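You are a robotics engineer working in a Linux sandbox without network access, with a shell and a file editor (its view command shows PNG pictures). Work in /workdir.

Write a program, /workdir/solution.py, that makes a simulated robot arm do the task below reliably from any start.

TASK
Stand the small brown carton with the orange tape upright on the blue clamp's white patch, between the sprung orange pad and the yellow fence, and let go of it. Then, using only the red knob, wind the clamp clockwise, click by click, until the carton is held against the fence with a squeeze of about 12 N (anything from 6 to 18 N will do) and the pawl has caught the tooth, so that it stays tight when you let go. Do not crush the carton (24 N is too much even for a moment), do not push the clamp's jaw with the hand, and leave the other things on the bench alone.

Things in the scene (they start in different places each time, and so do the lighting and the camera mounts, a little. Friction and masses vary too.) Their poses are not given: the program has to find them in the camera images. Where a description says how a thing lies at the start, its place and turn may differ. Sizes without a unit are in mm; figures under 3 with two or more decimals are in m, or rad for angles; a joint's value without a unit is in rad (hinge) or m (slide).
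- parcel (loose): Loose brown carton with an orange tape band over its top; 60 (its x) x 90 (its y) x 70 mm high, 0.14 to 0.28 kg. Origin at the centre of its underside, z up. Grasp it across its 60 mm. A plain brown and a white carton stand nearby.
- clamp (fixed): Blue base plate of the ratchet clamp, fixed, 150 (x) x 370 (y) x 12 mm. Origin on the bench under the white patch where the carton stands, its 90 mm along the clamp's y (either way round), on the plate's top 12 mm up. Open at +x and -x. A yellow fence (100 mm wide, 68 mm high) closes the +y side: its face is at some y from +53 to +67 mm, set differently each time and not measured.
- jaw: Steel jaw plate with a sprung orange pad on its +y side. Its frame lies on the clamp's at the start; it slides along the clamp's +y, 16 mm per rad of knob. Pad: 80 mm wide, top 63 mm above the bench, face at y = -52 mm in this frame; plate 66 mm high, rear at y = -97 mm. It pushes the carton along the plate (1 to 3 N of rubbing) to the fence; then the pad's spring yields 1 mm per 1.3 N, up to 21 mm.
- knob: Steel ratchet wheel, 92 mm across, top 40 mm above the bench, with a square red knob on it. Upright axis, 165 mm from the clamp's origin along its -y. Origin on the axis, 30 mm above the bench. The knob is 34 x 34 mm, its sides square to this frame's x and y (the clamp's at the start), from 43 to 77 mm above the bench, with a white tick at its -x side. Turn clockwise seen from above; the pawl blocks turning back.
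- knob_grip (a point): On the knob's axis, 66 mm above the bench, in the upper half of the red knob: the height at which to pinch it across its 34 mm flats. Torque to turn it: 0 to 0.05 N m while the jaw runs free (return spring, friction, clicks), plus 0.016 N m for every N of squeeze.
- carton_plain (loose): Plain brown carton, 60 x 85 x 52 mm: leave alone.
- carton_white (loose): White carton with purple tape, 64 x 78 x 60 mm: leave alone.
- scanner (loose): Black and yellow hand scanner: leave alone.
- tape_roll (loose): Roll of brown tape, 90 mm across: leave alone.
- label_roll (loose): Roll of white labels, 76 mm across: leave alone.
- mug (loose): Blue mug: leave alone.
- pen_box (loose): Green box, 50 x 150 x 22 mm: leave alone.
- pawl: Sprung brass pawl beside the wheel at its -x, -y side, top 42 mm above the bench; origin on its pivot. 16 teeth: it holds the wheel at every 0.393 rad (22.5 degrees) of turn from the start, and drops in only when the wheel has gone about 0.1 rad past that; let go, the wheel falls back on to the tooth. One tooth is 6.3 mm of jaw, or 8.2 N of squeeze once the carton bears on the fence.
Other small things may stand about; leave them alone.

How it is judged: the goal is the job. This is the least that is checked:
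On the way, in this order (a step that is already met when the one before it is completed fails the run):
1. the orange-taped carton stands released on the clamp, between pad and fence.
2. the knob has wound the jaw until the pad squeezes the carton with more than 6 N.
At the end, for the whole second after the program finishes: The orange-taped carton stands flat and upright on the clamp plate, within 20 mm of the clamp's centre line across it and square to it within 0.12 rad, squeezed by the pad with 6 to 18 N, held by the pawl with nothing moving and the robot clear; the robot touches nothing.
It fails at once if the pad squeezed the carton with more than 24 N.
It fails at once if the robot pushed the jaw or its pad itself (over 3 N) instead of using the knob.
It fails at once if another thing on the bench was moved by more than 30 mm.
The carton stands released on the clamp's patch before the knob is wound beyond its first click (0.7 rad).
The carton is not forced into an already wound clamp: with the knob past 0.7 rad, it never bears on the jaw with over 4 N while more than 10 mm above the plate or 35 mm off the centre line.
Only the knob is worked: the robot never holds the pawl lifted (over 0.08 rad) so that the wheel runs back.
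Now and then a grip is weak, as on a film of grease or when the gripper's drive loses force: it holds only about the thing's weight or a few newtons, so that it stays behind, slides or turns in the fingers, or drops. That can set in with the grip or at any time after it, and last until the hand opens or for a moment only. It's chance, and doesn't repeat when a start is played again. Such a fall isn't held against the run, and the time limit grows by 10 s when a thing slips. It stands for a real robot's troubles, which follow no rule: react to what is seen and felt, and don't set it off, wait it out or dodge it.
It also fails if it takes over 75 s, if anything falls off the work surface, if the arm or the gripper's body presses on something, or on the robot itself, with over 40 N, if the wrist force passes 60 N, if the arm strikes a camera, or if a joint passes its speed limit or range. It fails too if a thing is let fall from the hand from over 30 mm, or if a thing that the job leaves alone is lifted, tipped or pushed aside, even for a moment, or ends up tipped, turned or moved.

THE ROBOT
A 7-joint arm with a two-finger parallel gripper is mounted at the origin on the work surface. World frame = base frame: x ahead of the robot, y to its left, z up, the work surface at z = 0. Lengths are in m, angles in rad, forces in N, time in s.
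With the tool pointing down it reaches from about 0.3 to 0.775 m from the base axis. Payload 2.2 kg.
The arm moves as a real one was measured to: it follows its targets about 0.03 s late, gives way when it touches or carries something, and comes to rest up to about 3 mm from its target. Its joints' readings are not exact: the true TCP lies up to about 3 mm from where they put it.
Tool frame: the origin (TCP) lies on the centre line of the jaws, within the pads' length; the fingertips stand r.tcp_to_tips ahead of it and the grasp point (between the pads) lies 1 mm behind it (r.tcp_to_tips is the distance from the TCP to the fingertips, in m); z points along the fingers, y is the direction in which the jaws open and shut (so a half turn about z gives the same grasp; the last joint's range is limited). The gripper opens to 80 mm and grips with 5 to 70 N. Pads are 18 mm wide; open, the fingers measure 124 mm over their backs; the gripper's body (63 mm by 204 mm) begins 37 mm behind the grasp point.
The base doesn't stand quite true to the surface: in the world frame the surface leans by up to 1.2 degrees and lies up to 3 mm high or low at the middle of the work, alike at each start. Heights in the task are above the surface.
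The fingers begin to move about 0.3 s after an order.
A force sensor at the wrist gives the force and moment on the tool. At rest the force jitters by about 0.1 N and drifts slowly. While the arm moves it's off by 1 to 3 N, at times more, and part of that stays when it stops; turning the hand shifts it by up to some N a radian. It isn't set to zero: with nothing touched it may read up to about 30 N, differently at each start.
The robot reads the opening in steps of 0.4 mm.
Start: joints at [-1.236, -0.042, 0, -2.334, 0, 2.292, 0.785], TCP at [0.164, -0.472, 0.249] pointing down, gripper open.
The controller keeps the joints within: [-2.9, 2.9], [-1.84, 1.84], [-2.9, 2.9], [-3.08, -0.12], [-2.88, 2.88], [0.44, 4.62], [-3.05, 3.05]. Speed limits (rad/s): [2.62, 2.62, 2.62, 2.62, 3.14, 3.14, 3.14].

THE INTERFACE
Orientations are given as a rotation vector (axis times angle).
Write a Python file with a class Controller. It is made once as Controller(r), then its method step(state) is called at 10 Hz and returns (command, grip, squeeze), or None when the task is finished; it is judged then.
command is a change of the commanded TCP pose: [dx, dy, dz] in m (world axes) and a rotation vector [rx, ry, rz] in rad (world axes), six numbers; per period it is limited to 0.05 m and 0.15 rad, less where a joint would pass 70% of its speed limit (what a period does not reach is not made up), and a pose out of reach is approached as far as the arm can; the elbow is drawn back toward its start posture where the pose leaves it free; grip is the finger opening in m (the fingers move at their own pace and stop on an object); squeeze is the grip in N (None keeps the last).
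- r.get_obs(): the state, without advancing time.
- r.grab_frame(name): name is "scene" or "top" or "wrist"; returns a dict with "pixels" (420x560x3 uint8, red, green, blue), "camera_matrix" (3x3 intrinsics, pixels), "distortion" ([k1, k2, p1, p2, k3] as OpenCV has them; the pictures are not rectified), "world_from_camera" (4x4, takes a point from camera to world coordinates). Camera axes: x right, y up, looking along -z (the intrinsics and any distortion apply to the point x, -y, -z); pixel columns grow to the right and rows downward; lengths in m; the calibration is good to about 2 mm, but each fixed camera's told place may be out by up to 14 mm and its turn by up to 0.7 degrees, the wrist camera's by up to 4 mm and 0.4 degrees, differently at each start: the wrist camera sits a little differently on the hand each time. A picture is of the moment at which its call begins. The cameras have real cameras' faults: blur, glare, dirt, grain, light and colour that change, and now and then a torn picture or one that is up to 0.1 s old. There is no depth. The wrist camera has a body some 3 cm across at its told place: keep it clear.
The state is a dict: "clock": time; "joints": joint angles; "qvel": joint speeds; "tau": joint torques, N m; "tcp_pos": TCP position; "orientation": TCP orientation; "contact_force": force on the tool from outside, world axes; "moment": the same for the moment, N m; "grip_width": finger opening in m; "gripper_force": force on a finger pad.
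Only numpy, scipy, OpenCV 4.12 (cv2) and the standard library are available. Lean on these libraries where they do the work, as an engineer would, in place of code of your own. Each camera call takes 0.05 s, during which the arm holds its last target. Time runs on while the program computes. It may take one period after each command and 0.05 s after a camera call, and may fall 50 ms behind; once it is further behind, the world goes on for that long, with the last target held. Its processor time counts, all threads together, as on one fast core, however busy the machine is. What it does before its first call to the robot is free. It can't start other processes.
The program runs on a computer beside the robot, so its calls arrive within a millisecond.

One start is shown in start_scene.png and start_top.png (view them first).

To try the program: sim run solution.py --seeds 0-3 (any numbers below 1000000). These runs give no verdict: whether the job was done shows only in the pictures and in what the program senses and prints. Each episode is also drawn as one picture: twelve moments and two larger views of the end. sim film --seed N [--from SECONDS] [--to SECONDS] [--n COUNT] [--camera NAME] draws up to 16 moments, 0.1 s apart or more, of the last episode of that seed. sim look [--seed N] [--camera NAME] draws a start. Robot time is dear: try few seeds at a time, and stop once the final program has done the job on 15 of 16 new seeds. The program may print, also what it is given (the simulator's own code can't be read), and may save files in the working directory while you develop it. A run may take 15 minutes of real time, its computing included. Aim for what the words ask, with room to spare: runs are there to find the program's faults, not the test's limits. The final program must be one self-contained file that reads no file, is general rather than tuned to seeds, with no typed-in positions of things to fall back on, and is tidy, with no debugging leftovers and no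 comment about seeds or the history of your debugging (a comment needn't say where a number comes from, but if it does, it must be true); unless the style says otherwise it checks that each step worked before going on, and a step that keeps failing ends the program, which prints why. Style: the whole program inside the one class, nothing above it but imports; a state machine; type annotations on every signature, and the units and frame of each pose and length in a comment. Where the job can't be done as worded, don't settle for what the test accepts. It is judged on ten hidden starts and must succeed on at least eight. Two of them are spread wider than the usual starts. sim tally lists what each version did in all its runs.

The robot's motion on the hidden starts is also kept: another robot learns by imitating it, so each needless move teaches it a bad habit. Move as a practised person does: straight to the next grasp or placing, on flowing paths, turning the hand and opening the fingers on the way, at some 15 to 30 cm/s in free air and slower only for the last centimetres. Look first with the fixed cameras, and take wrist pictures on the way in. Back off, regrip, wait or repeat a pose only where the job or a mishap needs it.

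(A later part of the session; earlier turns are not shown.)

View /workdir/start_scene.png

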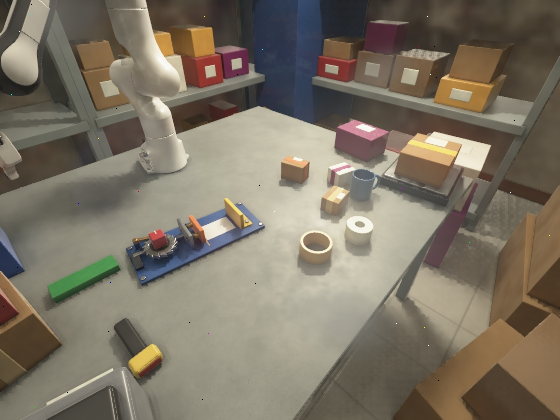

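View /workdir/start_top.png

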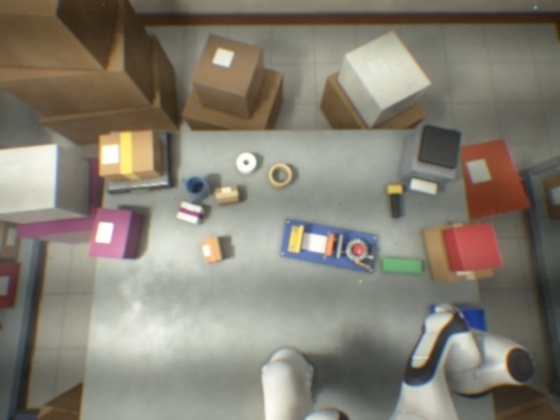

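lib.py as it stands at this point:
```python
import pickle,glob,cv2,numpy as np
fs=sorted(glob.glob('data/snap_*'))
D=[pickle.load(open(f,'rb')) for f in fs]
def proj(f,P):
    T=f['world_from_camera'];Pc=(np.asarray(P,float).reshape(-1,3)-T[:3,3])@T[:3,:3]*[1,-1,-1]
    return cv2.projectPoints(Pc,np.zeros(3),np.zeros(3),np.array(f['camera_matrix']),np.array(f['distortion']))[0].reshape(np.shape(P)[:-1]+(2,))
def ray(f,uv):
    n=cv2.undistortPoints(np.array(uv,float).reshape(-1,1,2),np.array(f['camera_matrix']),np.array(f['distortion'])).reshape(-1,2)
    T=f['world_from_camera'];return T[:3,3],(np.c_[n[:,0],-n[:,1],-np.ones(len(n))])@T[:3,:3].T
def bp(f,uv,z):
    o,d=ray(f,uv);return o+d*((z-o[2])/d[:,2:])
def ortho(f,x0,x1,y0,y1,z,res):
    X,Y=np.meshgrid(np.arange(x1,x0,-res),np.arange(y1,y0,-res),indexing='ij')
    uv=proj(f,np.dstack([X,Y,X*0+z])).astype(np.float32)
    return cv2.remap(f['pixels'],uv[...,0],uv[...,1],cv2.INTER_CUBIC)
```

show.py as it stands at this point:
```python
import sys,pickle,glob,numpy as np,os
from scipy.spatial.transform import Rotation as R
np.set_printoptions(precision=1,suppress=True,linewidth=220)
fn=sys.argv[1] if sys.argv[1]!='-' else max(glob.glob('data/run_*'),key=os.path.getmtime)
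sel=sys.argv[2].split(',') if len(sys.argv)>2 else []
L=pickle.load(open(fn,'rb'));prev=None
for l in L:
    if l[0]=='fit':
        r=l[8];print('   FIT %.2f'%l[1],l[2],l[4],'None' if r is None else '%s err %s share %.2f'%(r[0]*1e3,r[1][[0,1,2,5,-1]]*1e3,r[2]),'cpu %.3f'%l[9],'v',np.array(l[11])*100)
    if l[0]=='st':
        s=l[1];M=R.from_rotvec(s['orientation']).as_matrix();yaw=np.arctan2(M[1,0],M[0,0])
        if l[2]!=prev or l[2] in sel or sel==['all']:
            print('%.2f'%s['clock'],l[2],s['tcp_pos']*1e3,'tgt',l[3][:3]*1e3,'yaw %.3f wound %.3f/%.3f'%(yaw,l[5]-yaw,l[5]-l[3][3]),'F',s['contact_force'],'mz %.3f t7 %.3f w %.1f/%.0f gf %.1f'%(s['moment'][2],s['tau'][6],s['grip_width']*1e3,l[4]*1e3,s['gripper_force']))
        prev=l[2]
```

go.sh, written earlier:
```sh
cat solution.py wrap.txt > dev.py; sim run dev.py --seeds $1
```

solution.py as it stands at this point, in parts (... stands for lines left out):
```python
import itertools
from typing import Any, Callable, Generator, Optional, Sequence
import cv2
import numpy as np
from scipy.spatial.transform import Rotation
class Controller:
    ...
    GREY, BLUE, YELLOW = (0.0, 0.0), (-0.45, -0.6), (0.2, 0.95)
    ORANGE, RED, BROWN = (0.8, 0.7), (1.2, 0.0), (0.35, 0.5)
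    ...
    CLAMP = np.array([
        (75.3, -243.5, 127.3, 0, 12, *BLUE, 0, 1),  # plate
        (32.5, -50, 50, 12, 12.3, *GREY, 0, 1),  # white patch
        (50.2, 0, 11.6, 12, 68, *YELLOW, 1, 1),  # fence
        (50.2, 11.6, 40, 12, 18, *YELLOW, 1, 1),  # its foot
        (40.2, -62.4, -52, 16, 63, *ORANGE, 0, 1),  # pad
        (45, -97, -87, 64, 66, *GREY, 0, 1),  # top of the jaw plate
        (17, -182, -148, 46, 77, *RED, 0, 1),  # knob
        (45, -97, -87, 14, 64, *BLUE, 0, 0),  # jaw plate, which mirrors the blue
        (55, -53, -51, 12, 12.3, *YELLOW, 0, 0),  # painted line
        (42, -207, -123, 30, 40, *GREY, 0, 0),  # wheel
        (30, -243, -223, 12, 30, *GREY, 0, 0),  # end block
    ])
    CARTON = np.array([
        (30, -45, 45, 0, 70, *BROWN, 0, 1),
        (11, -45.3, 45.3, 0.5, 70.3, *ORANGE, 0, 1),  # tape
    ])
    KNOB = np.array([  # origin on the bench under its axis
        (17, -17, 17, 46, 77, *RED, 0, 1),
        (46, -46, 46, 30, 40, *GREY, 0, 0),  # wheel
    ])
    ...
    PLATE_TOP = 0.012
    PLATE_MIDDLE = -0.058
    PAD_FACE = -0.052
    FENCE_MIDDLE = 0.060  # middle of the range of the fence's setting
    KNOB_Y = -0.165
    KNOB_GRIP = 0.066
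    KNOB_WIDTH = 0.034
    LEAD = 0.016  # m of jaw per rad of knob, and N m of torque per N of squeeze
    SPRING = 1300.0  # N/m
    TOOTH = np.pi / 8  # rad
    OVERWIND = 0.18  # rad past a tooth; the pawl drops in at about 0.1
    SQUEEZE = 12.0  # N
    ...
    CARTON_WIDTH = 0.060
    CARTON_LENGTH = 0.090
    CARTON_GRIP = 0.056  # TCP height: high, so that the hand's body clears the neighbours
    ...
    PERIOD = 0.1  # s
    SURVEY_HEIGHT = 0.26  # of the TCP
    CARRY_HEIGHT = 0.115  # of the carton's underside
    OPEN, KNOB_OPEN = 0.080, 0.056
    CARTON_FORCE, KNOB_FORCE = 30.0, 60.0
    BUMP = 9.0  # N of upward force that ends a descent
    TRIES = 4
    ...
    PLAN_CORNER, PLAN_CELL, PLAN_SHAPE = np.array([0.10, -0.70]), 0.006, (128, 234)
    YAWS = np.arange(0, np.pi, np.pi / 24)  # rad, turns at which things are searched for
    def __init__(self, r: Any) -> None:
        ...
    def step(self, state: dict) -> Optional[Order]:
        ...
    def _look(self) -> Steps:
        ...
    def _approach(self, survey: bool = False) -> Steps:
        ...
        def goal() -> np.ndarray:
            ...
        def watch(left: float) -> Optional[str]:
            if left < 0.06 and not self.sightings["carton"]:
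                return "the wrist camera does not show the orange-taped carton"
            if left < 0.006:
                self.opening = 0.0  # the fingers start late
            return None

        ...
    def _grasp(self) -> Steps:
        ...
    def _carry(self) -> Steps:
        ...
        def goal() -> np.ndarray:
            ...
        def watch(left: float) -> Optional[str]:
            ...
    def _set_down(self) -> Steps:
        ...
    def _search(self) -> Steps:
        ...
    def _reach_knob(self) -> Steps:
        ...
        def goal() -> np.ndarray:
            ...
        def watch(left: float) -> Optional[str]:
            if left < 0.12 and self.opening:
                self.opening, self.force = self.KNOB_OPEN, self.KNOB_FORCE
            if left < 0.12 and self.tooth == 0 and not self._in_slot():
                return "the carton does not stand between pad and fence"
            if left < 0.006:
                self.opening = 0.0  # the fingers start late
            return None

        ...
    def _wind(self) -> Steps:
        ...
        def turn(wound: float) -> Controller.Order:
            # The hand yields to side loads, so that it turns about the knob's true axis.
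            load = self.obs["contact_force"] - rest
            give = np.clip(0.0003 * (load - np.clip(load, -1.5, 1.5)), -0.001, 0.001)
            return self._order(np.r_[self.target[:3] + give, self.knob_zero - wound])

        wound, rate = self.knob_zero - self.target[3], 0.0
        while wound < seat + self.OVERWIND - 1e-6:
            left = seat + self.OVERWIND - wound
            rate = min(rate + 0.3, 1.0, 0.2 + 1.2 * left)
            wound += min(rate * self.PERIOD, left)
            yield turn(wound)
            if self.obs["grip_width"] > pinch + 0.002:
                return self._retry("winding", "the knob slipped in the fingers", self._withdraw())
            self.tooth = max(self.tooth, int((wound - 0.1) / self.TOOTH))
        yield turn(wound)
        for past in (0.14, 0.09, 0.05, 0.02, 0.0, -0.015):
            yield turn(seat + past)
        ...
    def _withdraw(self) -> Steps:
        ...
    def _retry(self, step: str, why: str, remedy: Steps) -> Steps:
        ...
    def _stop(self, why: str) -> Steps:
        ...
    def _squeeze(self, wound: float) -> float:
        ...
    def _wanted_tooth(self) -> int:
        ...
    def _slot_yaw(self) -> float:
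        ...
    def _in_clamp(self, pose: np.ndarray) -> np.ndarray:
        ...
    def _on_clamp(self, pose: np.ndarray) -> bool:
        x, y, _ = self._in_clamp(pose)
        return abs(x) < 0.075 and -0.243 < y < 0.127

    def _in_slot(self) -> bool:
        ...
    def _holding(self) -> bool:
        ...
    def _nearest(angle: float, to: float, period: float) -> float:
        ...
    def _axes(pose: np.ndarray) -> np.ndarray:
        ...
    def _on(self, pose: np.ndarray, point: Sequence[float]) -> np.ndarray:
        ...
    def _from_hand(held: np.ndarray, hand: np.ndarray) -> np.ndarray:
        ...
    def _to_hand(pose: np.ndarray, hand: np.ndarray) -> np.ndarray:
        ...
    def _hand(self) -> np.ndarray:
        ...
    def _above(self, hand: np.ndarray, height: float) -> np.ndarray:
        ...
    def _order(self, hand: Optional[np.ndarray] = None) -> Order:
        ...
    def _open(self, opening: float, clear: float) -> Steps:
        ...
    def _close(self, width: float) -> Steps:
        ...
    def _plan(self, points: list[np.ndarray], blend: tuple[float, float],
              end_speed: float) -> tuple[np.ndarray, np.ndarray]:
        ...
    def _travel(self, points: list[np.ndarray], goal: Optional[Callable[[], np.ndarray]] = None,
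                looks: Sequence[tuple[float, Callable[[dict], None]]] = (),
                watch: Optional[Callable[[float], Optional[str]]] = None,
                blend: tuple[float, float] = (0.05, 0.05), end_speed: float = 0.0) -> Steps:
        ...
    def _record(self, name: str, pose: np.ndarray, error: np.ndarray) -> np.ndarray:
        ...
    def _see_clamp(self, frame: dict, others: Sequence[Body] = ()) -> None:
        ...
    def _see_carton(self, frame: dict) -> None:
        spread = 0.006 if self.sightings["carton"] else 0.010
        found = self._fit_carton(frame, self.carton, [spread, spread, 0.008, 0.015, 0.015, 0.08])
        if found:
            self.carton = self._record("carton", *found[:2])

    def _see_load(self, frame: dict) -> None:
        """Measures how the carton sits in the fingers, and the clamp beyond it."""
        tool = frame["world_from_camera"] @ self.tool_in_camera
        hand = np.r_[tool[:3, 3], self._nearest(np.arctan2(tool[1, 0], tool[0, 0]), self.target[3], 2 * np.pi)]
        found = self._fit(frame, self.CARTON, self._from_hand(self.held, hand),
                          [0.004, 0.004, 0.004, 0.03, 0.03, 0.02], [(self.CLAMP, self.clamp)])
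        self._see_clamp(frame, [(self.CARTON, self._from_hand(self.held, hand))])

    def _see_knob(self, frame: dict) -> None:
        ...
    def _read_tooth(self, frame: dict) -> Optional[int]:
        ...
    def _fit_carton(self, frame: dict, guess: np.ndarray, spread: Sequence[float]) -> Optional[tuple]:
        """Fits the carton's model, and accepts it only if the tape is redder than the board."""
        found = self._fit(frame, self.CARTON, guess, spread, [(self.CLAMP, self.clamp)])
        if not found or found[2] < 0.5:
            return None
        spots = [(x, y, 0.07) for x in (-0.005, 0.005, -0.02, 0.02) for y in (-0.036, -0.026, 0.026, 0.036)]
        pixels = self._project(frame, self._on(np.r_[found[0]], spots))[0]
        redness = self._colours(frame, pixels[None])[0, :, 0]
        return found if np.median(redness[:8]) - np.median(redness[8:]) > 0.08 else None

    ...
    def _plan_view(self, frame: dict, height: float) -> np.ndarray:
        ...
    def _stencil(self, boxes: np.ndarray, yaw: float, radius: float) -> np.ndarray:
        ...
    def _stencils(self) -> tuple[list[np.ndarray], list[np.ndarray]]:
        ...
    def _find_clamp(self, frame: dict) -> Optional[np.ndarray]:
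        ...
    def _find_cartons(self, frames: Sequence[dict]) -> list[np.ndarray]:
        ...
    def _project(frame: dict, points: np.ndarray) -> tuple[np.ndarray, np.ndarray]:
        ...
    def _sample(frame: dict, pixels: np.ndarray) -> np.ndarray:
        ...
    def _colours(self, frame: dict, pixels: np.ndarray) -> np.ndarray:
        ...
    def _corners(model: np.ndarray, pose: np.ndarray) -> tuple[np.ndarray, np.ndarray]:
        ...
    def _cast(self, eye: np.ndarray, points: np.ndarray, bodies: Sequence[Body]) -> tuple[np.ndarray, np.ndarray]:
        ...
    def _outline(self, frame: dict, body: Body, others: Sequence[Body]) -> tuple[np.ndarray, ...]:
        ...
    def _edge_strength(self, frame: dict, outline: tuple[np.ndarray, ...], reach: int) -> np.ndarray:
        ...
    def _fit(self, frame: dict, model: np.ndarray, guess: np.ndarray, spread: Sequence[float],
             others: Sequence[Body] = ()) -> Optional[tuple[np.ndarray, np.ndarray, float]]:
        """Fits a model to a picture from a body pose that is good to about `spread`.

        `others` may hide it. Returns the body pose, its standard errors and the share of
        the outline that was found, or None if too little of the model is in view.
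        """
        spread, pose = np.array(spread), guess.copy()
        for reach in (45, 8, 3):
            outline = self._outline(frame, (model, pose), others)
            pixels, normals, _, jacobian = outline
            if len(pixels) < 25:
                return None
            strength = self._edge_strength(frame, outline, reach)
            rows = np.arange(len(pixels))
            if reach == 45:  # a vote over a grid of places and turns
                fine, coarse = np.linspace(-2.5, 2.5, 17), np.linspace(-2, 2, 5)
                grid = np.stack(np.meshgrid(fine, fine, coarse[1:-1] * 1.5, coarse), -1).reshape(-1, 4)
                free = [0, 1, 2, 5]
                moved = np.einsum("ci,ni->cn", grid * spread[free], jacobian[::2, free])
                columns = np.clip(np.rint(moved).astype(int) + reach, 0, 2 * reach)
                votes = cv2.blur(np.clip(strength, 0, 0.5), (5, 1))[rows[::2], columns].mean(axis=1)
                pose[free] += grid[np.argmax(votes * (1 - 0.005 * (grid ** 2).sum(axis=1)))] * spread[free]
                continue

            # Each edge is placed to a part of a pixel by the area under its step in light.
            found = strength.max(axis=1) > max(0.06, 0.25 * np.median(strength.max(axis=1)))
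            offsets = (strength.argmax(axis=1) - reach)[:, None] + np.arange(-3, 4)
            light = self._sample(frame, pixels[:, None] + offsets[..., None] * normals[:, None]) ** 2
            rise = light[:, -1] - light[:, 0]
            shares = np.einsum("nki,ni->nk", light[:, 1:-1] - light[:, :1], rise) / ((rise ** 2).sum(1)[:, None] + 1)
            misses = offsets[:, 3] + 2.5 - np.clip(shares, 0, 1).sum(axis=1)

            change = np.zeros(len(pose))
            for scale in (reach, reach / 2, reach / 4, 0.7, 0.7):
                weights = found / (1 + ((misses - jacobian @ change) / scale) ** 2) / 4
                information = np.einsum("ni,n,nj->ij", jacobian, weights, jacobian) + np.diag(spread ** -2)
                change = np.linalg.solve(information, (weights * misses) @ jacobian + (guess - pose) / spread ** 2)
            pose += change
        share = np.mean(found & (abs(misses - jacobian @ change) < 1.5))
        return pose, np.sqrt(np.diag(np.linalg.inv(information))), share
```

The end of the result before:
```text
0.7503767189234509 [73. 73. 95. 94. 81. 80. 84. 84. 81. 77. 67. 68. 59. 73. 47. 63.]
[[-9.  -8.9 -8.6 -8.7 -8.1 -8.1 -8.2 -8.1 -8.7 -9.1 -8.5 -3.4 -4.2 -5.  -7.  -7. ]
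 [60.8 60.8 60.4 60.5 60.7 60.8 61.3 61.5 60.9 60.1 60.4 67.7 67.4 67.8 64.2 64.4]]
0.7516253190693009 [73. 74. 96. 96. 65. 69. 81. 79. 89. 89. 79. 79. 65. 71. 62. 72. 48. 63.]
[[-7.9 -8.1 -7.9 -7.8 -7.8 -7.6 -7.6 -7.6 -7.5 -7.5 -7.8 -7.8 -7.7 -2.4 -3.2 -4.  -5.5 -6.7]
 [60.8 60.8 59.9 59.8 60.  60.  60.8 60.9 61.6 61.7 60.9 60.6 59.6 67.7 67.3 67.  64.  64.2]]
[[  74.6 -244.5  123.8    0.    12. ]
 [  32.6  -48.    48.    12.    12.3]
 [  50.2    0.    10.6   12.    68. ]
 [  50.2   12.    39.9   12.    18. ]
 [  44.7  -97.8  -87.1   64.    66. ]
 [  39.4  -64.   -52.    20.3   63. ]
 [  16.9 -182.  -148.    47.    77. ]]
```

```bash
cd /workdir; cat > ed.py <<'E'
s=open('solution.py').read()
def rep(a,b):
    global s
    assert s.count(a)==1,(s.count(a),a)
    s=s.replace(a,b)
def between(a,b,new):
    global s
    i=s.index(a);j=s.index(b,i);s=s[:i]+new+s[j:]
def save(): open('solution.py','w').write(s)
E
python3 - <<'E'
import ed;from ed import rep,between
between("        (75.3,","        (17, -182",'''        (74.7, -244.6, 124.2, 0, 12, *BLUE, 0, 1),  # plate
        (32.5, -48, 48, 12, 12.3, *GREY, 0, 1),  # white patch
        (50.1, 0.6, 11.5, 12, 68, *YELLOW, 1, 1),  # fence
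        (50.1, 11.5, 40.5, 12, 18, *YELLOW, 1, 1),  # its foot
        (39.6, -64, -52, 19, 63, *ORANGE, 0, 1),  # pad
        (44.8, -97.5, -87.3, 64, 66, *GREY, 0, 1),  # top of the jaw plate
''')
rep("(55, -53, -51,","(55, -52, -49,");rep("-0.058","-0.060");rep("-0.243 < y < 0.127","-0.245 < y < 0.125")
rep('''        self._see_clamp(frame, [(self.CARTON''','''        if found and found[2] > 0.45:
            self.held[:5] = self._to_hand(found[0], hand)[:5]
        self._see_clamp(frame, [(self.CARTON''')
rep('''        redness = self._colours(frame, pixels[None])[0, :, 0]
        return found if np.median(redness[:8]) - np.median(redness[8:]) > 0.08 else None''','''        warmth = self._colours(frame, pixels[None])[0].sum(axis=1)
        return found if np.median(warmth[:8]) > np.median(warmth[8:]) - 0.01 else None''')
rep("and accepts it only if the tape is redder than the board","and refuses it if the tape is paler than the board")
rep("self._on(np.r_[found[0]], spots)","self._on(found[0], spots)")
rep("if not found or found[2] < 0.5:","if not found or found[2] < 0.4:")
rep("(1 - 0.005 * (grid","(1 - 0.02 * (grid")
rep("else 0.010\n","else 0.008\n")
rep('''        yield turn(wound)
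        for past in (0.14, 0.09, 0.05, 0.02, 0.0, -0.015):
            yield turn(seat + past)
''','''        for past in (self.OVERWIND, 0.14, 0.08, 0.04, 0.02):
            if past < 0.05:
                self.opening = self.KNOB_OPEN  # the fingers start late
            yield turn(seat + past)
''')
ed.s=ed.s.replace("if left < 0.006:","if left < 0.011:")
ed.save()
E
cat > insp.py <<'E'
import sys,pickle,glob,os,cv2,numpy as np
from lib import proj
from solution import Controller
c=Controller(None);ims=[]
for fn in sys.argv[1:]:
    L=pickle.load(open(fn,'rb'));I=[l for l in L if l[0]=='insp']
    if not I:continue
    _,_,f,cl,tooth=I[0];f=dict(f)
    M=c.CLAMP.copy();tr=tooth*np.pi/8*16
    M[[5,7],1:3]+=tr;M[6,8]=0;M[4,8]=0;M[1,8]=0;M[4,1:3]+=cl[6]*1e3-38
    car=np.r_[c._on(cl,[0,cl[6]-.045,.012]),cl[3:6]]
    r=c._fit(f,M,cl,[.006,.006,.004,.01,.01,.02,.004],[(c.CARTON,car)]);p=r[0]
    rc=c._fit(f,c.CARTON,np.r_[c._on(p,[0,p[6]-.045,.012]),p[3:6]],[.005,.005,.003,.01,.01,.03],[(M,p)])
    c.clamp=p;cc=c._in_clamp(rc[0])
    y,x=np.meshgrid(np.arange(.01,-.09,-.0002),np.arange(.05,-.05,-.0005))
    P=np.dstack([x,y,x*0+.064])@c._axes(p).T+p[:3]
    im=cv2.remap(f['pixels'],proj(f,P).astype(np.float32),None,cv2.INTER_CUBIC)[...,::-1].copy()
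    ch=np.log(im.astype(float)+12);rg=(ch[...,2]-ch[...,0])[np.r_[26:34,166:174]].mean(0)
    k0=int((10-(cl[6]*1e3-90))*5);g=np.gradient(cv2.GaussianBlur(rg[None],(0,0),2)[0]);k=k0-25+g[k0-25:k0+25].argmax();face=10-k/5
    sq=1.3*(tr-52-face)
    print(fn,'tooth',tooth,'fence %.1f/%.1f'%(cl[6]*1e3,p[6]*1e3),'carton',(cc*1e3).round(1),'skew %.3f'%c._nearest(rc[0][5]-p[5],0,np.pi),'tilt',(rc[0][3:5]-p[3:5]).round(3),'SQ pad %.1f predicted %.1f'%(sq,1.3*(tr-(cl[6]*1e3-38))))
    for yy,col in((-97+tr,(0,255,0)),(cl[6]*1e3-90,(255,0,255)),(face,(255,255,0))):im[::3,int(round((10-yy)*5))]=col
    ims.append(im[:,:500])
ims+=[ims[0]*0]*(-len(ims)%3)
cv2.imwrite('z.png',np.vstack([np.hstack(ims[i:i+3]) for i in range(0,len(ims),3)]))
E
sh go.sh 3-8; R=$(ls -t data/run_* | head -6); python3 insp.py $R; for r in $R; do echo $r; python3 show.py $r | grep FIT | cut -c1-150; done
```

View /workdir/z.png

```text
seed 3: ran (18.26 s, 0.11 s of it while the program computed)
  peaks (forces smoothed over 0.04 s; joint_speed as a share of its limit): {'wrist_N': 10.24, 'joint_speed': 0.35}
  printed:
    done: the pawl holds tooth 5, squeeze about 12.5 N
    data/run_218235317.pkl
seed 4: ran (19.22 s, 0.07 s of it while the program computed)
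  peaks (forces smoothed over 0.04 s; joint_speed as a share of its limit): {'wrist_N': 10.38, 'joint_speed': 0.34}
  printed:
    done: the pawl holds tooth 5, squeeze about 14.3 N
    data/run_218242023.pkl
seed 5: ran (19.61 s, 0.06 s of it while the program computed)
  peaks (forces smoothed over 0.04 s; joint_speed as a share of its limit): {'wrist_N': 9.04, 'joint_speed': 0.39}
  printed:
    done: the pawl holds tooth 5, squeeze about 13.1 N
    data/run_218237002.pkl
seed 6: ran (17.91 s, 0.06 s of it while the program computed)
  peaks (forces smoothed over 0.04 s; joint_speed as a share of its limit): {'wrist_N': 9.04, 'joint_speed': 0.58}
  printed:
    done: the pawl holds tooth 5, squeeze about 9.6 N
    data/run_218234091.pkl
seed 7: ran (19.44 s, 0.09 s of it while the program computed)
  peaks (forces smoothed over 0.04 s; joint_speed as a share of its limit): {'wrist_N': 4.86, 'joint_speed': 0.39}
  printed:
    done: the pawl holds tooth 6, squeeze about 13.6 N
    data/run_218301895.pkl
seed 8: ran (17.65 s, 0.1 s of it while the program computed)
  peaks (forces smoothed over 0.04 s; joint_speed as a share of its limit): {'wrist_N': 6.1, 'joint_speed': 0.54}
  printed:
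    done: the pawl holds tooth 5, squeeze about 13.3 N
    data/run_218298335.pkl
seed 3 drawn, picture: /workdir/pics/film_27_3.png
seed 4 drawn, picture: /workdir/pics/film_27_4.png
seed 5 drawn, picture: /workdir/pics/film_27_5.png
seed 6 drawn, picture: /workdir/pics/film_27_6.png
seed 7 drawn, picture: /workdir/pics/film_27_7.png
seed 8 drawn, picture: /workdir/pics/film_27_8.png
6 run
data/run_218301895.pkl tooth 6 fence 65.2/66.4 carton [ 0.9 21.  13.9] skew -0.002 tilt [0.001 0.002] SQ pad 13.4 predicted 13.6
data/run_218298335.pkl tooth 5 fence 59.2/59.1 carton [-0.5 14.4 13.8] skew -0.001 tilt [ 0.001 -0.001] SQ pad 14.3 predicted 13.3
data/run_218242023.pkl tooth 5 fence 58.4/59.1 carton [ 0.5 13.1 12.9] skew -0.000 tilt [-0.002  0.001] SQ pad 14.8 predicted 14.3
data/run_218237002.pkl tooth 5 fence 59.3/59.6 carton [ 0.6 12.9 14. ] skew 0.002 tilt [-0.001  0.   ] SQ pad 13.8 predicted 13.1
data/run_218235317.pkl tooth 5 fence 59.8/60.1 carton [ 0.9 13.5 13.4] skew 0.001 tilt [-0.001  0.   ] SQ pad 13.3 predicted 12.5
data/run_218234091.pkl tooth 5 fence 62.0/63.0 carton [-0.  17.5 13.8] skew -0.003 tilt [ 0. -0.] SQ pad 9.6 predicted 9.6
data/run_218301895.pkl
   FIT 0.00 _look CLAMP [ 553.9 -114.8    0.2   -0.    -0.  -129.5   64. ] err [0.7 0.9 1.  6.1 1.2] share 0.82 cpu 0.108 v [0. 0. 0. 0.]
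   FIT 1.59 _approach CLAMP [ 553.  -107.8   -4.8   -9.8    1.  -124.9   66.4] err [0.2 0.4 0.7 1.9 0.8] share 0.77 cpu 0.088 v [20.6 21.7  0.4 61.6]
   FIT 1.84 _approach CLAMP [ 553.1 -107.4   -4.8  -14.7    0.5 -123.2   65.9] err [0.2 0.3 0.7 1.7 0.7] share 0.72 cpu 0.088 v [15.2 27.4 -1.6 65.5]
   FIT 2.19 _approach CLAMP [ 552.8 -109.3   -4.5  -11.8    2.1 -123.5   66.1] err [0.2 0.3 0.6 1.6 0.5] share 0.77 cpu 0.100 v [ 5.2 29.6 -1.6 64.9]
   FIT 3.54 _approach CARTON [ 461.2  341.2  -10.3   -7.5    6.5 2291.5] err [0.6 0.5 1.1 7.8 7.8] share 0.89 cpu 0.052 v [ -3.3  27.7 -10.8  54.4]
   FIT 3.79 _approach CARTON [ 461.4  340.8   -8.5   -1.2   13.7 2297.5] err [0.6 0.6 0.9 6.6 6.6] share 0.79 cpu 0.036 v [ -0.2  18.7 -24.8  57.5]
   FIT 4.04 _approach CARTON [ 461.8  340.1   -8.6   -5.8    2.7 2278.3] err [0.4 0.4 0.4 4.2 4.2] share 0.95 cpu 0.044 v [  0.2   0.9 -21.8   6.7]
   FIT 7.04 _carry CARTON [ 530.1    4.1  109.3   -3.2  -12.3 2832.4] err [0.3 0.2 0.5 5.7 5.7] share 0.79 cpu 0.040 v [  6.1 -29.4   0.   49. ]
   FIT 7.04 _carry CLAMP [ 554.6 -114.9   -7.3  -13.9   -1.9 -136.5   64.2] err [1.1 1.1 3.1 8.8 1.1] share 0.96 cpu 0.056 v [  6.1 -29.4   0.   49. ]
   FIT 7.29 _carry CARTON [ 539.   -36.   108.9    0.5  -10.6 2913. ] err [0.3 0.2 0.4 5.3 5.3] share 0.78 cpu 0.028 v [  6.  -29.8  -1.5  48.6]
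   FIT 7.29 _carry CLAMP [ 554.4 -114.4   -5.6  -11.8    1.5 -133.4   64.5] err [0.6 0.4 2.  4.8 0.5] share 0.99 cpu 0.040 v [  6.  -29.8  -1.5  48.6]
   FIT 7.54 _carry CARTON [ 551.4 -105.7   90.8   -1.3   -2.5 2999.7] err [0.3 0.2 0.4 5.3 5.3] share 0.83 cpu 0.036 v [  3.2 -15.3 -17.9  21.1]
   FIT 7.54 _carry CLAMP [ 554.2 -114.3   -5.5  -14.8   -2.2 -130.    65.2] err [0.3 0.2 0.8 3.1 0.4] share 0.81 cpu 0.076 v [  3.2 -15.3 -17.9  21.1]
   FIT 9.59 _reach_knob CARTON [ 554.  -109.9    9.    -5.2    2.7 3013.2] err [0.9 0.3 0.6 4.9 4.9] share 0.76 cpu 0.040 v [ -3.7 -27.6   9.1   0. ]
   FIT 10.04 _reach_knob KNOB [ 531.9 -276.8   -3.3  -14.    -0.1 -127.8] err [ 0.7  0.8  1.1 16.5 16.5] share 0.89 cpu 0.020 v [ -3.  -22.4  -4.5   0
   FIT 10.29 _reach_knob KNOB [ 531.7 -276.9   -1.5  -13.1   -0.3 -127.9] err [ 0.7  0.7  0.7 13.1 13.1] share 0.86 cpu 0.025 v [ -0.8  -3.9 -13.    0
   FIT 16.44 _withdraw KNOB [  530.8  -273.4    -2.6   -14.7    -0.  -2475. ] err [ 0.6  0.7  0.9 14.2 14.2] share 0.93 cpu 0.042 v [0.  0.  2.4 0. ]
data/run_218298335.pkl
   FIT 0.00 _look CLAMP [533.6 -18.5   0.1  -0.    0.  138.4  59.2] err [0.7 1.  1.  5.9 1.4] share 0.80 cpu 0.160 v [0. 0. 0. 0.]
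   FIT 1.80 _approach CLAMP [531.3  -7.4  -5.8 -16.    4.1 148.2  59.5] err [0.2 0.3 0.6 1.5 0.8] share 0.90 cpu 0.076 v [17.5 24.3  0.  81.2]
   FIT 2.05 _approach CLAMP [531.   -6.9  -6.4 -19.9   2.3 150.6  59.2] err [0.2 0.3 0.6 1.6 0.5] share 0.79 cpu 0.087 v [11.  30.7 -2.6 95.4]
   FIT 2.40 _approach CLAMP [531.   -9.1  -4.2 -13.   -2.1 148.6  59.4] err [0.2 0.3 0.6 1.5 0.5] share 0.82 cpu 0.096 v [  0.1  30.1  -3.1 108. ]
   FIT 2.95 _approach CARTON [ 428.2  197.1   -9.8   -7.3   -5.7 2600.1] err [0.5 0.6 1.2 8.6 8.6] share 0.95 cpu 0.036 v [ -8.1  27.1 -10.  101.3]
   FIT 3.30 _approach CARTON [ 428.6  195.8   -7.7   -5.5   -4.7 2600.8] err [0.5 0.4 0.7 5.9 5.9] share 0.75 cpu 0.056 v [ -3.9  13.2 -26.7  48.5]
   FIT 3.55 _approach CARTON [ 428.2  196.    -7.2   -6.7   -4.7 2592. ] err [0.4 0.3 0.4 4.8 4.8] share 0.76 cpu 0.036 v [  0.1  -0.2 -19.7   0.5]
   FIT 5.75 _carry CARTON [ 474.6  100.4  107.    -8.   -19.8 2903.1] err [0.5 0.3 0.4 7.4 7.4] share 0.60 cpu 0.032 v [ 13.6 -26.7   0.   93. ]
   FIT 5.75 _carry CLAMP [532.8 -14.1  -9.3 -14.9  -1.  132.7  57.9] err [1.  0.8 2.8 8.1 1. ] share 0.82 cpu 0.044 v [ 13.6 -26.7   0.   93. ]
   FIT 6.10 _carry CARTON [ 515.4   19.4  106.9   -2.7  -25.3 3188.2] err [0.4 0.3 0.5 6.9 6.9] share 0.70 cpu 0.028 v [ 13.4 -26.4  -5.4  91.2]
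   FIT 6.10 _carry CLAMP [533.2 -12.4  -6.  -10.4   0.7 142.2  59.2] err [0.4 0.4 1.1 4.  0.4] share 0.90 cpu 0.052 v [ 13.4 -26.4  -5.4  91.2]
   FIT 6.25 _carry CARTON [ 525.4   -0.2   94.1    5.9  -17.4 3254.9] err [0.4 0.3 0.5 6.7 6.7] share 0.71 cpu 0.028 v [ 10.  -20.6 -15.   60.5]
   FIT 6.25 _carry CLAMP [533.3 -11.2  -5.4  -9.8  -1.6 146.4  58.7] err [0.3 0.2 0.8 3.4 0.4] share 0.99 cpu 0.052 v [ 10.  -20.6 -15.   60.5]
   FIT 8.30 _reach_knob CARTON [ 532.6   -8.8    6.8    6.3  -20.5 3287.3] err [0.9 0.4 1.  5.7 5.7] share 0.64 cpu 0.048 v [  4.  -27.3   9.8   0. ]
   FIT 8.75 _reach_knob KNOB [ 557.1 -174.    -3.8  -12.    -3.3  144.7] err [ 0.7  0.9  1.1 16.6 16.6] share 0.75 cpu 0.020 v [  3.3 -22.2  -4.6   0.
   FIT 9.00 _reach_knob KNOB [ 557.3 -174.5   -3.4  -11.2   -4.2  143.2] err [ 0.7  0.7  0.7 14.1 14.1] share 0.89 cpu 0.024 v [  0.6  -4.  -12.9   0.
   FIT 14.75 _withdraw KNOB [  554.9  -170.9    -3.2   -12.1    -6.  -1808.9] err [ 0.7  0.5  1.  12.  12. ] share 0.90 cpu 0.053 v [0.  0.  2.2 0. ]
data/run_218242023.pkl
   FIT 0.00 _look CLAMP [ 620.9  -90.     0.1   -0.    -0.  -222.9   56.9] err [0.8 1.  1.  7.  1.3] share 0.83 cpu 0.120 v [0. 0. 0. 0.]
   FIT 1.77 _approach CLAMP [ 632.4  -87.1   -5.7   -6.3   -0.9 -197.8   59.1] err [0.2 0.4 0.8 2.2 0.8] share 0.79 cpu 0.050 v [21.6 20.8  0.3 80.4]
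   FIT 2.02 _approach CLAMP [ 633.3  -86.2   -7.   -10.6   -6.4 -194.7   59.1] err [0.2 0.3 0.7 1.9 0.6] share 0.64 cpu 0.132 v [19.4 26.  -1.8 97.8]
   FIT 2.38 _approach CLAMP [ 632.7  -89.4   -5.     2.4   -4.5 -204.1   60. ] err [0.3 0.4 0.7 1.8 0.6] share 0.73 cpu 0.092 v [  5.   29.7  -1.8 114
   FIT 3.73 _approach CARTON [501.7 368.1 -13.1  -2.7  -0.1 456.3] err [1.  1.  1.2 7.3 7.3] share 0.80 cpu 0.032 v [ -4.7  27.6 -10.7 106.7]
   FIT 3.98 _approach CARTON [503.2 367.  -12.2  -8.8 -11.7 444.3] err [0.6 0.4 1.  5.7 5.7] share 0.81 cpu 0.042 v [ -3.1  20.5 -25.1  90.8]
   FIT 4.22 _approach CARTON [503.4 367.  -12.6  -0.8 -11.6 445.1] err [0.5 0.4 0.5 5.6 5.6] share 0.77 cpu 0.040 v [  0.2   1.  -21.9   4. ]
   FIT 7.33 _carry CARTON [ 605.8    8.7  103.5  -24.1  -19.1 3065.8] err [0.5 0.3 0.5 7.6 7.6] share 0.46 cpu 0.028 v [  8.3 -28.8   0.  -41. ]
   FIT 7.33 _carry CLAMP [ 634.5  -93.4  -10.7   -8.    -3.9 -205.1   58.8] err [0.5 0.5 1.7 5.3 0.7] share 0.94 cpu 0.039 v [  8.3 -28.8   0.  -41. ]
   FIT 7.58 _carry CARTON [ 620.6  -43.6  107.6  -44.6   -6.9 2990.2] err [0.4 0.3 0.4 7.3 7.3] share 0.57 cpu 0.028 v [  8.1 -28.6  -1.9 -42.5]
   FIT 7.58 _carry CLAMP [ 633.6  -92.6   -9.3   -9.3    1.5 -208.5   58.1] err [0.5 0.4 1.3 5.8 0.6] share 0.94 cpu 0.044 v [  8.1 -28.6  -1.9 -42.5]
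   FIT 7.83 _carry CARTON [ 629.   -84.3   90.4  -36.4   15.8 2946.4] err [0.3 0.2 0.4 6.1 6.1] share 0.69 cpu 0.028 v [  2.5  -9.  -19.6 -12.1]
   FIT 7.83 _carry CLAMP [ 633.5  -92.    -9.4  -11.2   -1.  -205.2   58.4] err [0.3 0.2 0.8 3.3 0.4] share 0.93 cpu 0.056 v [  2.5  -9.  -19.6 -12.1]
   FIT 9.88 _reach_knob CARTON [ 632.5  -89.3    2.5  -28.1   13.3 2945.5] err [1.  0.9 1.  6.3 6.3] share 0.65 cpu 0.041 v [ -5.7 -28.    7.3  -0. ]
   FIT 10.32 _reach_knob KNOB [ 599.7 -252.8   -6.8   -9.    -2.4 -198.7] err [ 0.7  0.8  1.1 17.5 17.5] share 0.86 cpu 0.020 v [ -4.4 -21.6  -5.1  -0
   FIT 10.57 _reach_knob KNOB [ 599.8 -253.4   -6.1   -8.2   -3.7 -197.6] err [ 0.7  0.7  0.8 15.9 15.9] share 0.78 cpu 0.023 v [ -0.8  -3.6 -13.2  -0
   FIT 16.32 _withdraw KNOB [  597.4  -251.5    -6.3    -8.5    -4.6 -2157.1] err [ 0.7  0.7  1.  13.6 13.6] share 0.91 cpu 0.016 v [0.  0.  2.7 0. ]
data/run_218237002.pkl
   FIT 0.00 _look CLAMP [ 624.5  -47.     0.1   -0.     0.  -113.3   58.8] err [0.7 0.9 1.  6.3 1.3] share 0.86 cpu 0.137 v [0. 0. 0. 0.]
   FIT 1.76 _approach CLAMP [ 630.5  -45.2   -6.4    1.4    4.4 -104.7   59.1] err [0.3 0.5 0.9 2.1 1.1] share 0.81 cpu 0.044 v [22.6 19.7  0.6 68.4]
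   FIT 2.11 _approach CLAMP [ 630.7  -43.6   -6.9   -9.7   -2.  -102.6   59. ] err [0.2 0.3 0.7 1.7 0.6] share 0.74 cpu 0.092 v [ 13.3  27.3  -1.  103
   FIT 2.46 _approach CLAMP [ 630.2  -44.3   -4.5    1.2   -3.7 -106.4   60. ] err [0.2 0.4 0.8 1.8 0.6] share 0.75 cpu 0.116 v [ -4.5  29.7  -1.8 122
   FIT 3.81 _approach CARTON [324.7 373.3  -9.5  -6.8   9.6 687.6] err [0.7 0.8 1.6 7.  7. ] share 0.79 cpu 0.036 v [-13.7  25.5  -7.9 110.8]
   FIT 4.16 _approach CARTON [323.7 373.2 -11.1   0.7   8.9 690.2] err [0.5 0.5 0.7 5.7 5.7] share 0.81 cpu 0.052 v [ -7.9  13.4 -26.1  87. ]
   FIT 4.41 _approach CARTON [323.4 373.  -11.7  -3.1   5.6 689.5] err [0.4 0.4 0.5 4.5 4.5] share 0.83 cpu 0.036 v [ -0.5   0.2 -19.7  28.6]
   FIT 7.61 _carry CARTON [ 562.1   49.4  106.2   -7.4   -1.1 3211.8] err [0.3 0.2 0.4 6.7 6.7] share 0.68 cpu 0.028 v [ 17.9 -24.1   0.  -46.1]
   FIT 7.61 _carry CLAMP [ 630.3  -44.2   -8.9   -2.1   -0.9 -103.4   58.6] err [1.  0.5 1.7 6.4 0.7] share 0.95 cpu 0.040 v [ 17.9 -24.1   0.  -46.1]
   FIT 7.96 _carry CARTON [ 613.   -23.2  104.5   -7.9   -2.9 3075.7] err [0.3 0.2 0.5 5.9 5.9] share 0.74 cpu 0.024 v [ 17.1 -23.3  -6.9 -44.5]
   FIT 7.96 _carry CLAMP [ 629.7  -45.1   -7.5   -2.5   -5.9 -117.8   60.1] err [0.4 0.3 1.1 4.1 0.5] share 0.77 cpu 0.048 v [ 17.1 -23.3  -6.9 -44.5]
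   FIT 8.11 _carry CARTON [ 625.   -40.4   88.3   -3.2    5.6 3046.5] err [0.3 0.2 0.4 5.7 5.7] share 0.68 cpu 0.036 v [ 10.  -13.5 -16.9 -28.1]
   FIT 8.11 _carry CLAMP [ 629.8  -44.    -9.    -7.4   -5.5 -110.5   59.3] err [0.3 0.3 0.8 3.6 0.4] share 0.94 cpu 0.060 v [ 10.  -13.5 -16.9 -28.1]
   FIT 10.26 _reach_knob CARTON [ 629.9  -40.7    5.8   -6.5    2.6 3029.8] err [0.8 0.2 0.5 4.2 4.2] share 0.87 cpu 0.032 v [ -2.8 -27.6   9.4  -0. ]
   FIT 10.71 _reach_knob KNOB [ 612.5 -207.1   -7.4   -2.7   -4.1 -117. ] err [ 0.7  0.8  1.2 17.  17. ] share 0.84 cpu 0.012 v [ -2.3 -22.2  -4.7  -0
   FIT 10.96 _reach_knob KNOB [ 612.5 -207.5   -5.5   -1.8   -5.9 -115.6] err [ 0.7  0.7  0.7 14.2 14.2] share 0.88 cpu 0.024 v [ -0.2  -3.9 -13.5  -0
   FIT 16.71 _withdraw KNOB [  610.3  -209.7    -6.     -2.     -6.3 -2076.3] err [ 0.7  0.7  1.1 15.3 15.3] share 0.76 cpu 0.017 v [0.  0.  2.9 0. ]
data/run_218235317.pkl
   FIT 0.00 _look CLAMP [488.5 -70.4   0.2  -0.    0.1  41.9  60.8] err [0.6 1.  1.  5.6 1.4] share 0.81 cpu 0.175 v [0. 0. 0. 0.]
   FIT 1.61 _approach CLAMP [486.7 -56.8  -3.9  -8.2  -1.8  49.1  60.1] err [0.2 0.4 0.7 1.9 0.8] share 0.78 cpu 0.060 v [17.3 24.5  0.1 92.6]
   FIT 1.86 _approach CLAMP [486.7 -57.4  -4.4 -16.6  -7.9  55.2  60.6] err [0.2 0.3 0.7 1.9 0.5] share 0.64 cpu 0.146 v [ 12.7  31.5  -1.8 102.5]
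   FIT 2.21 _approach CLAMP [487.1 -59.3  -1.   -8.   -9.2  49.9  59.9] err [0.2 0.3 0.6 1.7 0.5] share 0.73 cpu 0.067 v [  6.2  29.5  -2.2 112.5]
   FIT 3.06 _approach CARTON [ 460.5  241.3   -7.8   -1.9    7.  3167.7] err [0.3 1.  1.5 5.1 5.1] share 0.84 cpu 0.039 v [ -0.1  28.  -10.8 108.3]
   FIT 3.31 _approach CARTON [ 461.   240.2   -6.6   -2.7    8.7 3156.9] err [0.7 0.3 1.  6.3 6.3] share 0.85 cpu 0.043 v [  0.5  19.3 -23.3 106.3]
   FIT 3.56 _approach CARTON [ 461.3  239.5   -7.2   -4.3    3.1 3150.5] err [0.5 0.3 0.6 4.7 4.7] share 0.95 cpu 0.040 v [  0.2   1.2 -22.7  36.1]
   FIT 6.16 _carry CARTON [ 478.9   46.6  110.9   -5.6    2.  3174.5] err [0.3 0.2 0.4 5.5 5.5] share 0.82 cpu 0.032 v [  2.6 -29.9   0.    4.2]
   FIT 6.16 _carry CLAMP None cpu 0.011 v [  2.6 -29.9   0.    4.2]
   FIT 6.41 _carry CARTON [ 481.2    7.5  110.3   -3.6    0.5 3185.2] err [0.3 0.2 0.5 5.8 5.8] share 0.78 cpu 0.039 v [  2.3 -29.8  -3.    4.1]
   FIT 6.41 _carry CLAMP [488.  -60.8  -4.9  -8.5  -7.9  41.8  58.3] err [0.6 0.3 1.8 5.5 0.5] share 0.97 cpu 0.056 v [  2.3 -29.8  -3.    4.1]
   FIT 6.66 _carry CARTON [ 484.4  -54.5   86.7   -3.2    4.5 3182.1] err [0.3 0.2 0.4 5.4 5.4] share 0.86 cpu 0.036 v [  0.8  -9.9 -19.3  -0.6]
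   FIT 6.66 _carry CLAMP [488.4 -61.3  -5.6 -13.3  -4.1  46.8  59.8] err [0.3 0.3 0.8 3.2 0.4] share 0.91 cpu 0.064 v [  0.8  -9.9 -19.3  -0.6]
   FIT 8.91 _reach_knob CARTON [ 487.4  -58.     8.2   -6.     7.2 3192.4] err [0.8 0.3 0.6 4.8 4.8] share 0.77 cpu 0.044 v [  1.4 -26.5  12.    0. ]
   FIT 9.36 _reach_knob KNOB [ 496.1 -224.2   -2.6   -8.8   -7.4   50.6] err [ 0.7  0.8  1.  16.3 16.3] share 0.88 cpu 0.023 v [  1.2 -23.2  -3.7   0.
   FIT 9.61 _reach_knob KNOB [ 496.  -224.5   -1.6   -7.5   -7.    52.9] err [ 0.7  0.7  0.7 13.6 13.6] share 0.91 cpu 0.024 v [  0.2  -4.3 -13.2   0.
   FIT 15.36 _withdraw KNOB [  492.7  -223.7    -2.7    -8.2    -7.2 -1915.1] err [ 0.7  0.7  1.  15.3 15.3] share 0.86 cpu 0.020 v [0.  0.  2.4 0. ]
data/run_218234091.pkl
   FIT 0.00 _look CLAMP [465.5 -67.    0.1  -0.    0.  -50.5  61.7] err [0.6 1.1 1.  5.7 1.5] share 0.78 cpu 0.162 v [0. 0. 0. 0.]
   FIT 1.56 _approach CLAMP [467.1 -60.6  -4.2  -6.2  -2.  -52.8  61.5] err [0.2 0.4 0.7 1.8 0.8] share 0.81 cpu 0.092 v [17.8 24.1 -0.2 39. ]
   FIT 1.81 _approach CLAMP [467.3 -60.5  -3.6  -8.7  -1.4 -51.6  60.8] err [0.2 0.3 0.6 1.7 0.6] share 0.79 cpu 0.107 v [17.4 26.3 -2.1 39. ]
   FIT 2.16 _approach CLAMP [467.  -61.8  -5.   -2.4   5.5 -56.5  62.4] err [0.2 0.2 0.6 2.  0.6] share 0.70 cpu 0.104 v [15.6 25.6 -2.5 39. ]
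   FIT 2.81 _approach CARTON [ 586.1  156.4   -8.7   -1.5    0.6 1273.5] err [0.5 0.6 1.3 8.3 8.3] share 0.80 cpu 0.044 v [ 13.5  24.7 -10.2  36.7]
   FIT 3.16 _approach CARTON [ 587.2  154.4   -4.1    9.7  -10.  1268.9] err [0.4 0.5 0.7 5.8 5.8] share 0.75 cpu 0.053 v [  6.1  11.8 -27.2  13.6]
   FIT 3.41 _approach CARTON [ 587.3  153.8   -3.7    2.4  -11.9 1253.3] err [0.4 0.4 0.4 4.7 4.7] share 0.69 cpu 0.042 v [  0.3  -0.4 -19.   -1.6]
   FIT 5.91 _carry CARTON [ 528.5   43.7  108.1    0.1  -10.6 2181.6] err [0.3 0.3 0.4 7.6 7.6] share 0.58 cpu 0.036 v [ -8.9 -15.6   0.  136.4]
   FIT 5.91 _carry CLAMP None cpu 0.016 v [ -8.9 -15.6   0.  136.4]
   FIT 6.36 _carry CARTON [ 491.2  -17.5  109.7    6.5   -3.2 2743.8] err [0.4 0.3 0.5 8.2 8.2] share 0.53 cpu 0.032 v [ -9.  -15.5  -1.4 136.4]
   FIT 6.36 _carry CLAMP [469.8 -63.4  -2.9  -5.1   1.1 -61.1  60.5] err [0.4 0.4 1.6 4.9 0.5] share 0.95 cpu 0.040 v [ -9.  -15.5  -1.4 136.4]
   FIT 6.71 _carry CARTON [ 471.   -56.5   93.     7.7   -0.9 3060.2] err [0.4 0.3 0.5 7.5 7.5] share 0.76 cpu 0.036 v [ -3.9  -7.6 -19.1  63.3]
   FIT 6.71 _carry CLAMP [470.7 -64.4  -3.4 -13.8   3.1 -52.1  62. ] err [0.3 0.2 0.8 3.2 0.4] share 0.92 cpu 0.064 v [ -3.9  -7.6 -19.1  63.3]
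   FIT 8.56 _reach_knob CARTON [ 470.5  -60.8    9.5   -0.6   -5.6 3092.9] err [0.7 0.5 0.7 5.1 5.1] share 0.54 cpu 0.044 v [ -1.1 -28.3   8.    0. ]
   FIT 9.01 _reach_knob KNOB [ 461.  -228.3   -2.    -6.9    1.9  -51. ] err [ 0.7  0.8  1.1 17.6 17.6] share 0.82 cpu 0.020 v [ -0.9 -22.4  -4.7   0.
   FIT 9.26 _reach_knob KNOB [ 461.2 -228.3   -1.1   -7.    -0.8  -61.1] err [ 0.7  0.7  0.8 15.3 15.3] share 0.85 cpu 0.020 v [ -0.4  -3.9 -12.8   0.
   FIT 15.01 _withdraw KNOB [  456.4  -227.1    -2.     -8.5    -2.7 -2013. ] err [ 0.7  0.7  1.  14.  14. ] share 0.89 cpu 0.012 v [0.  0.  2.3 0. ]
```

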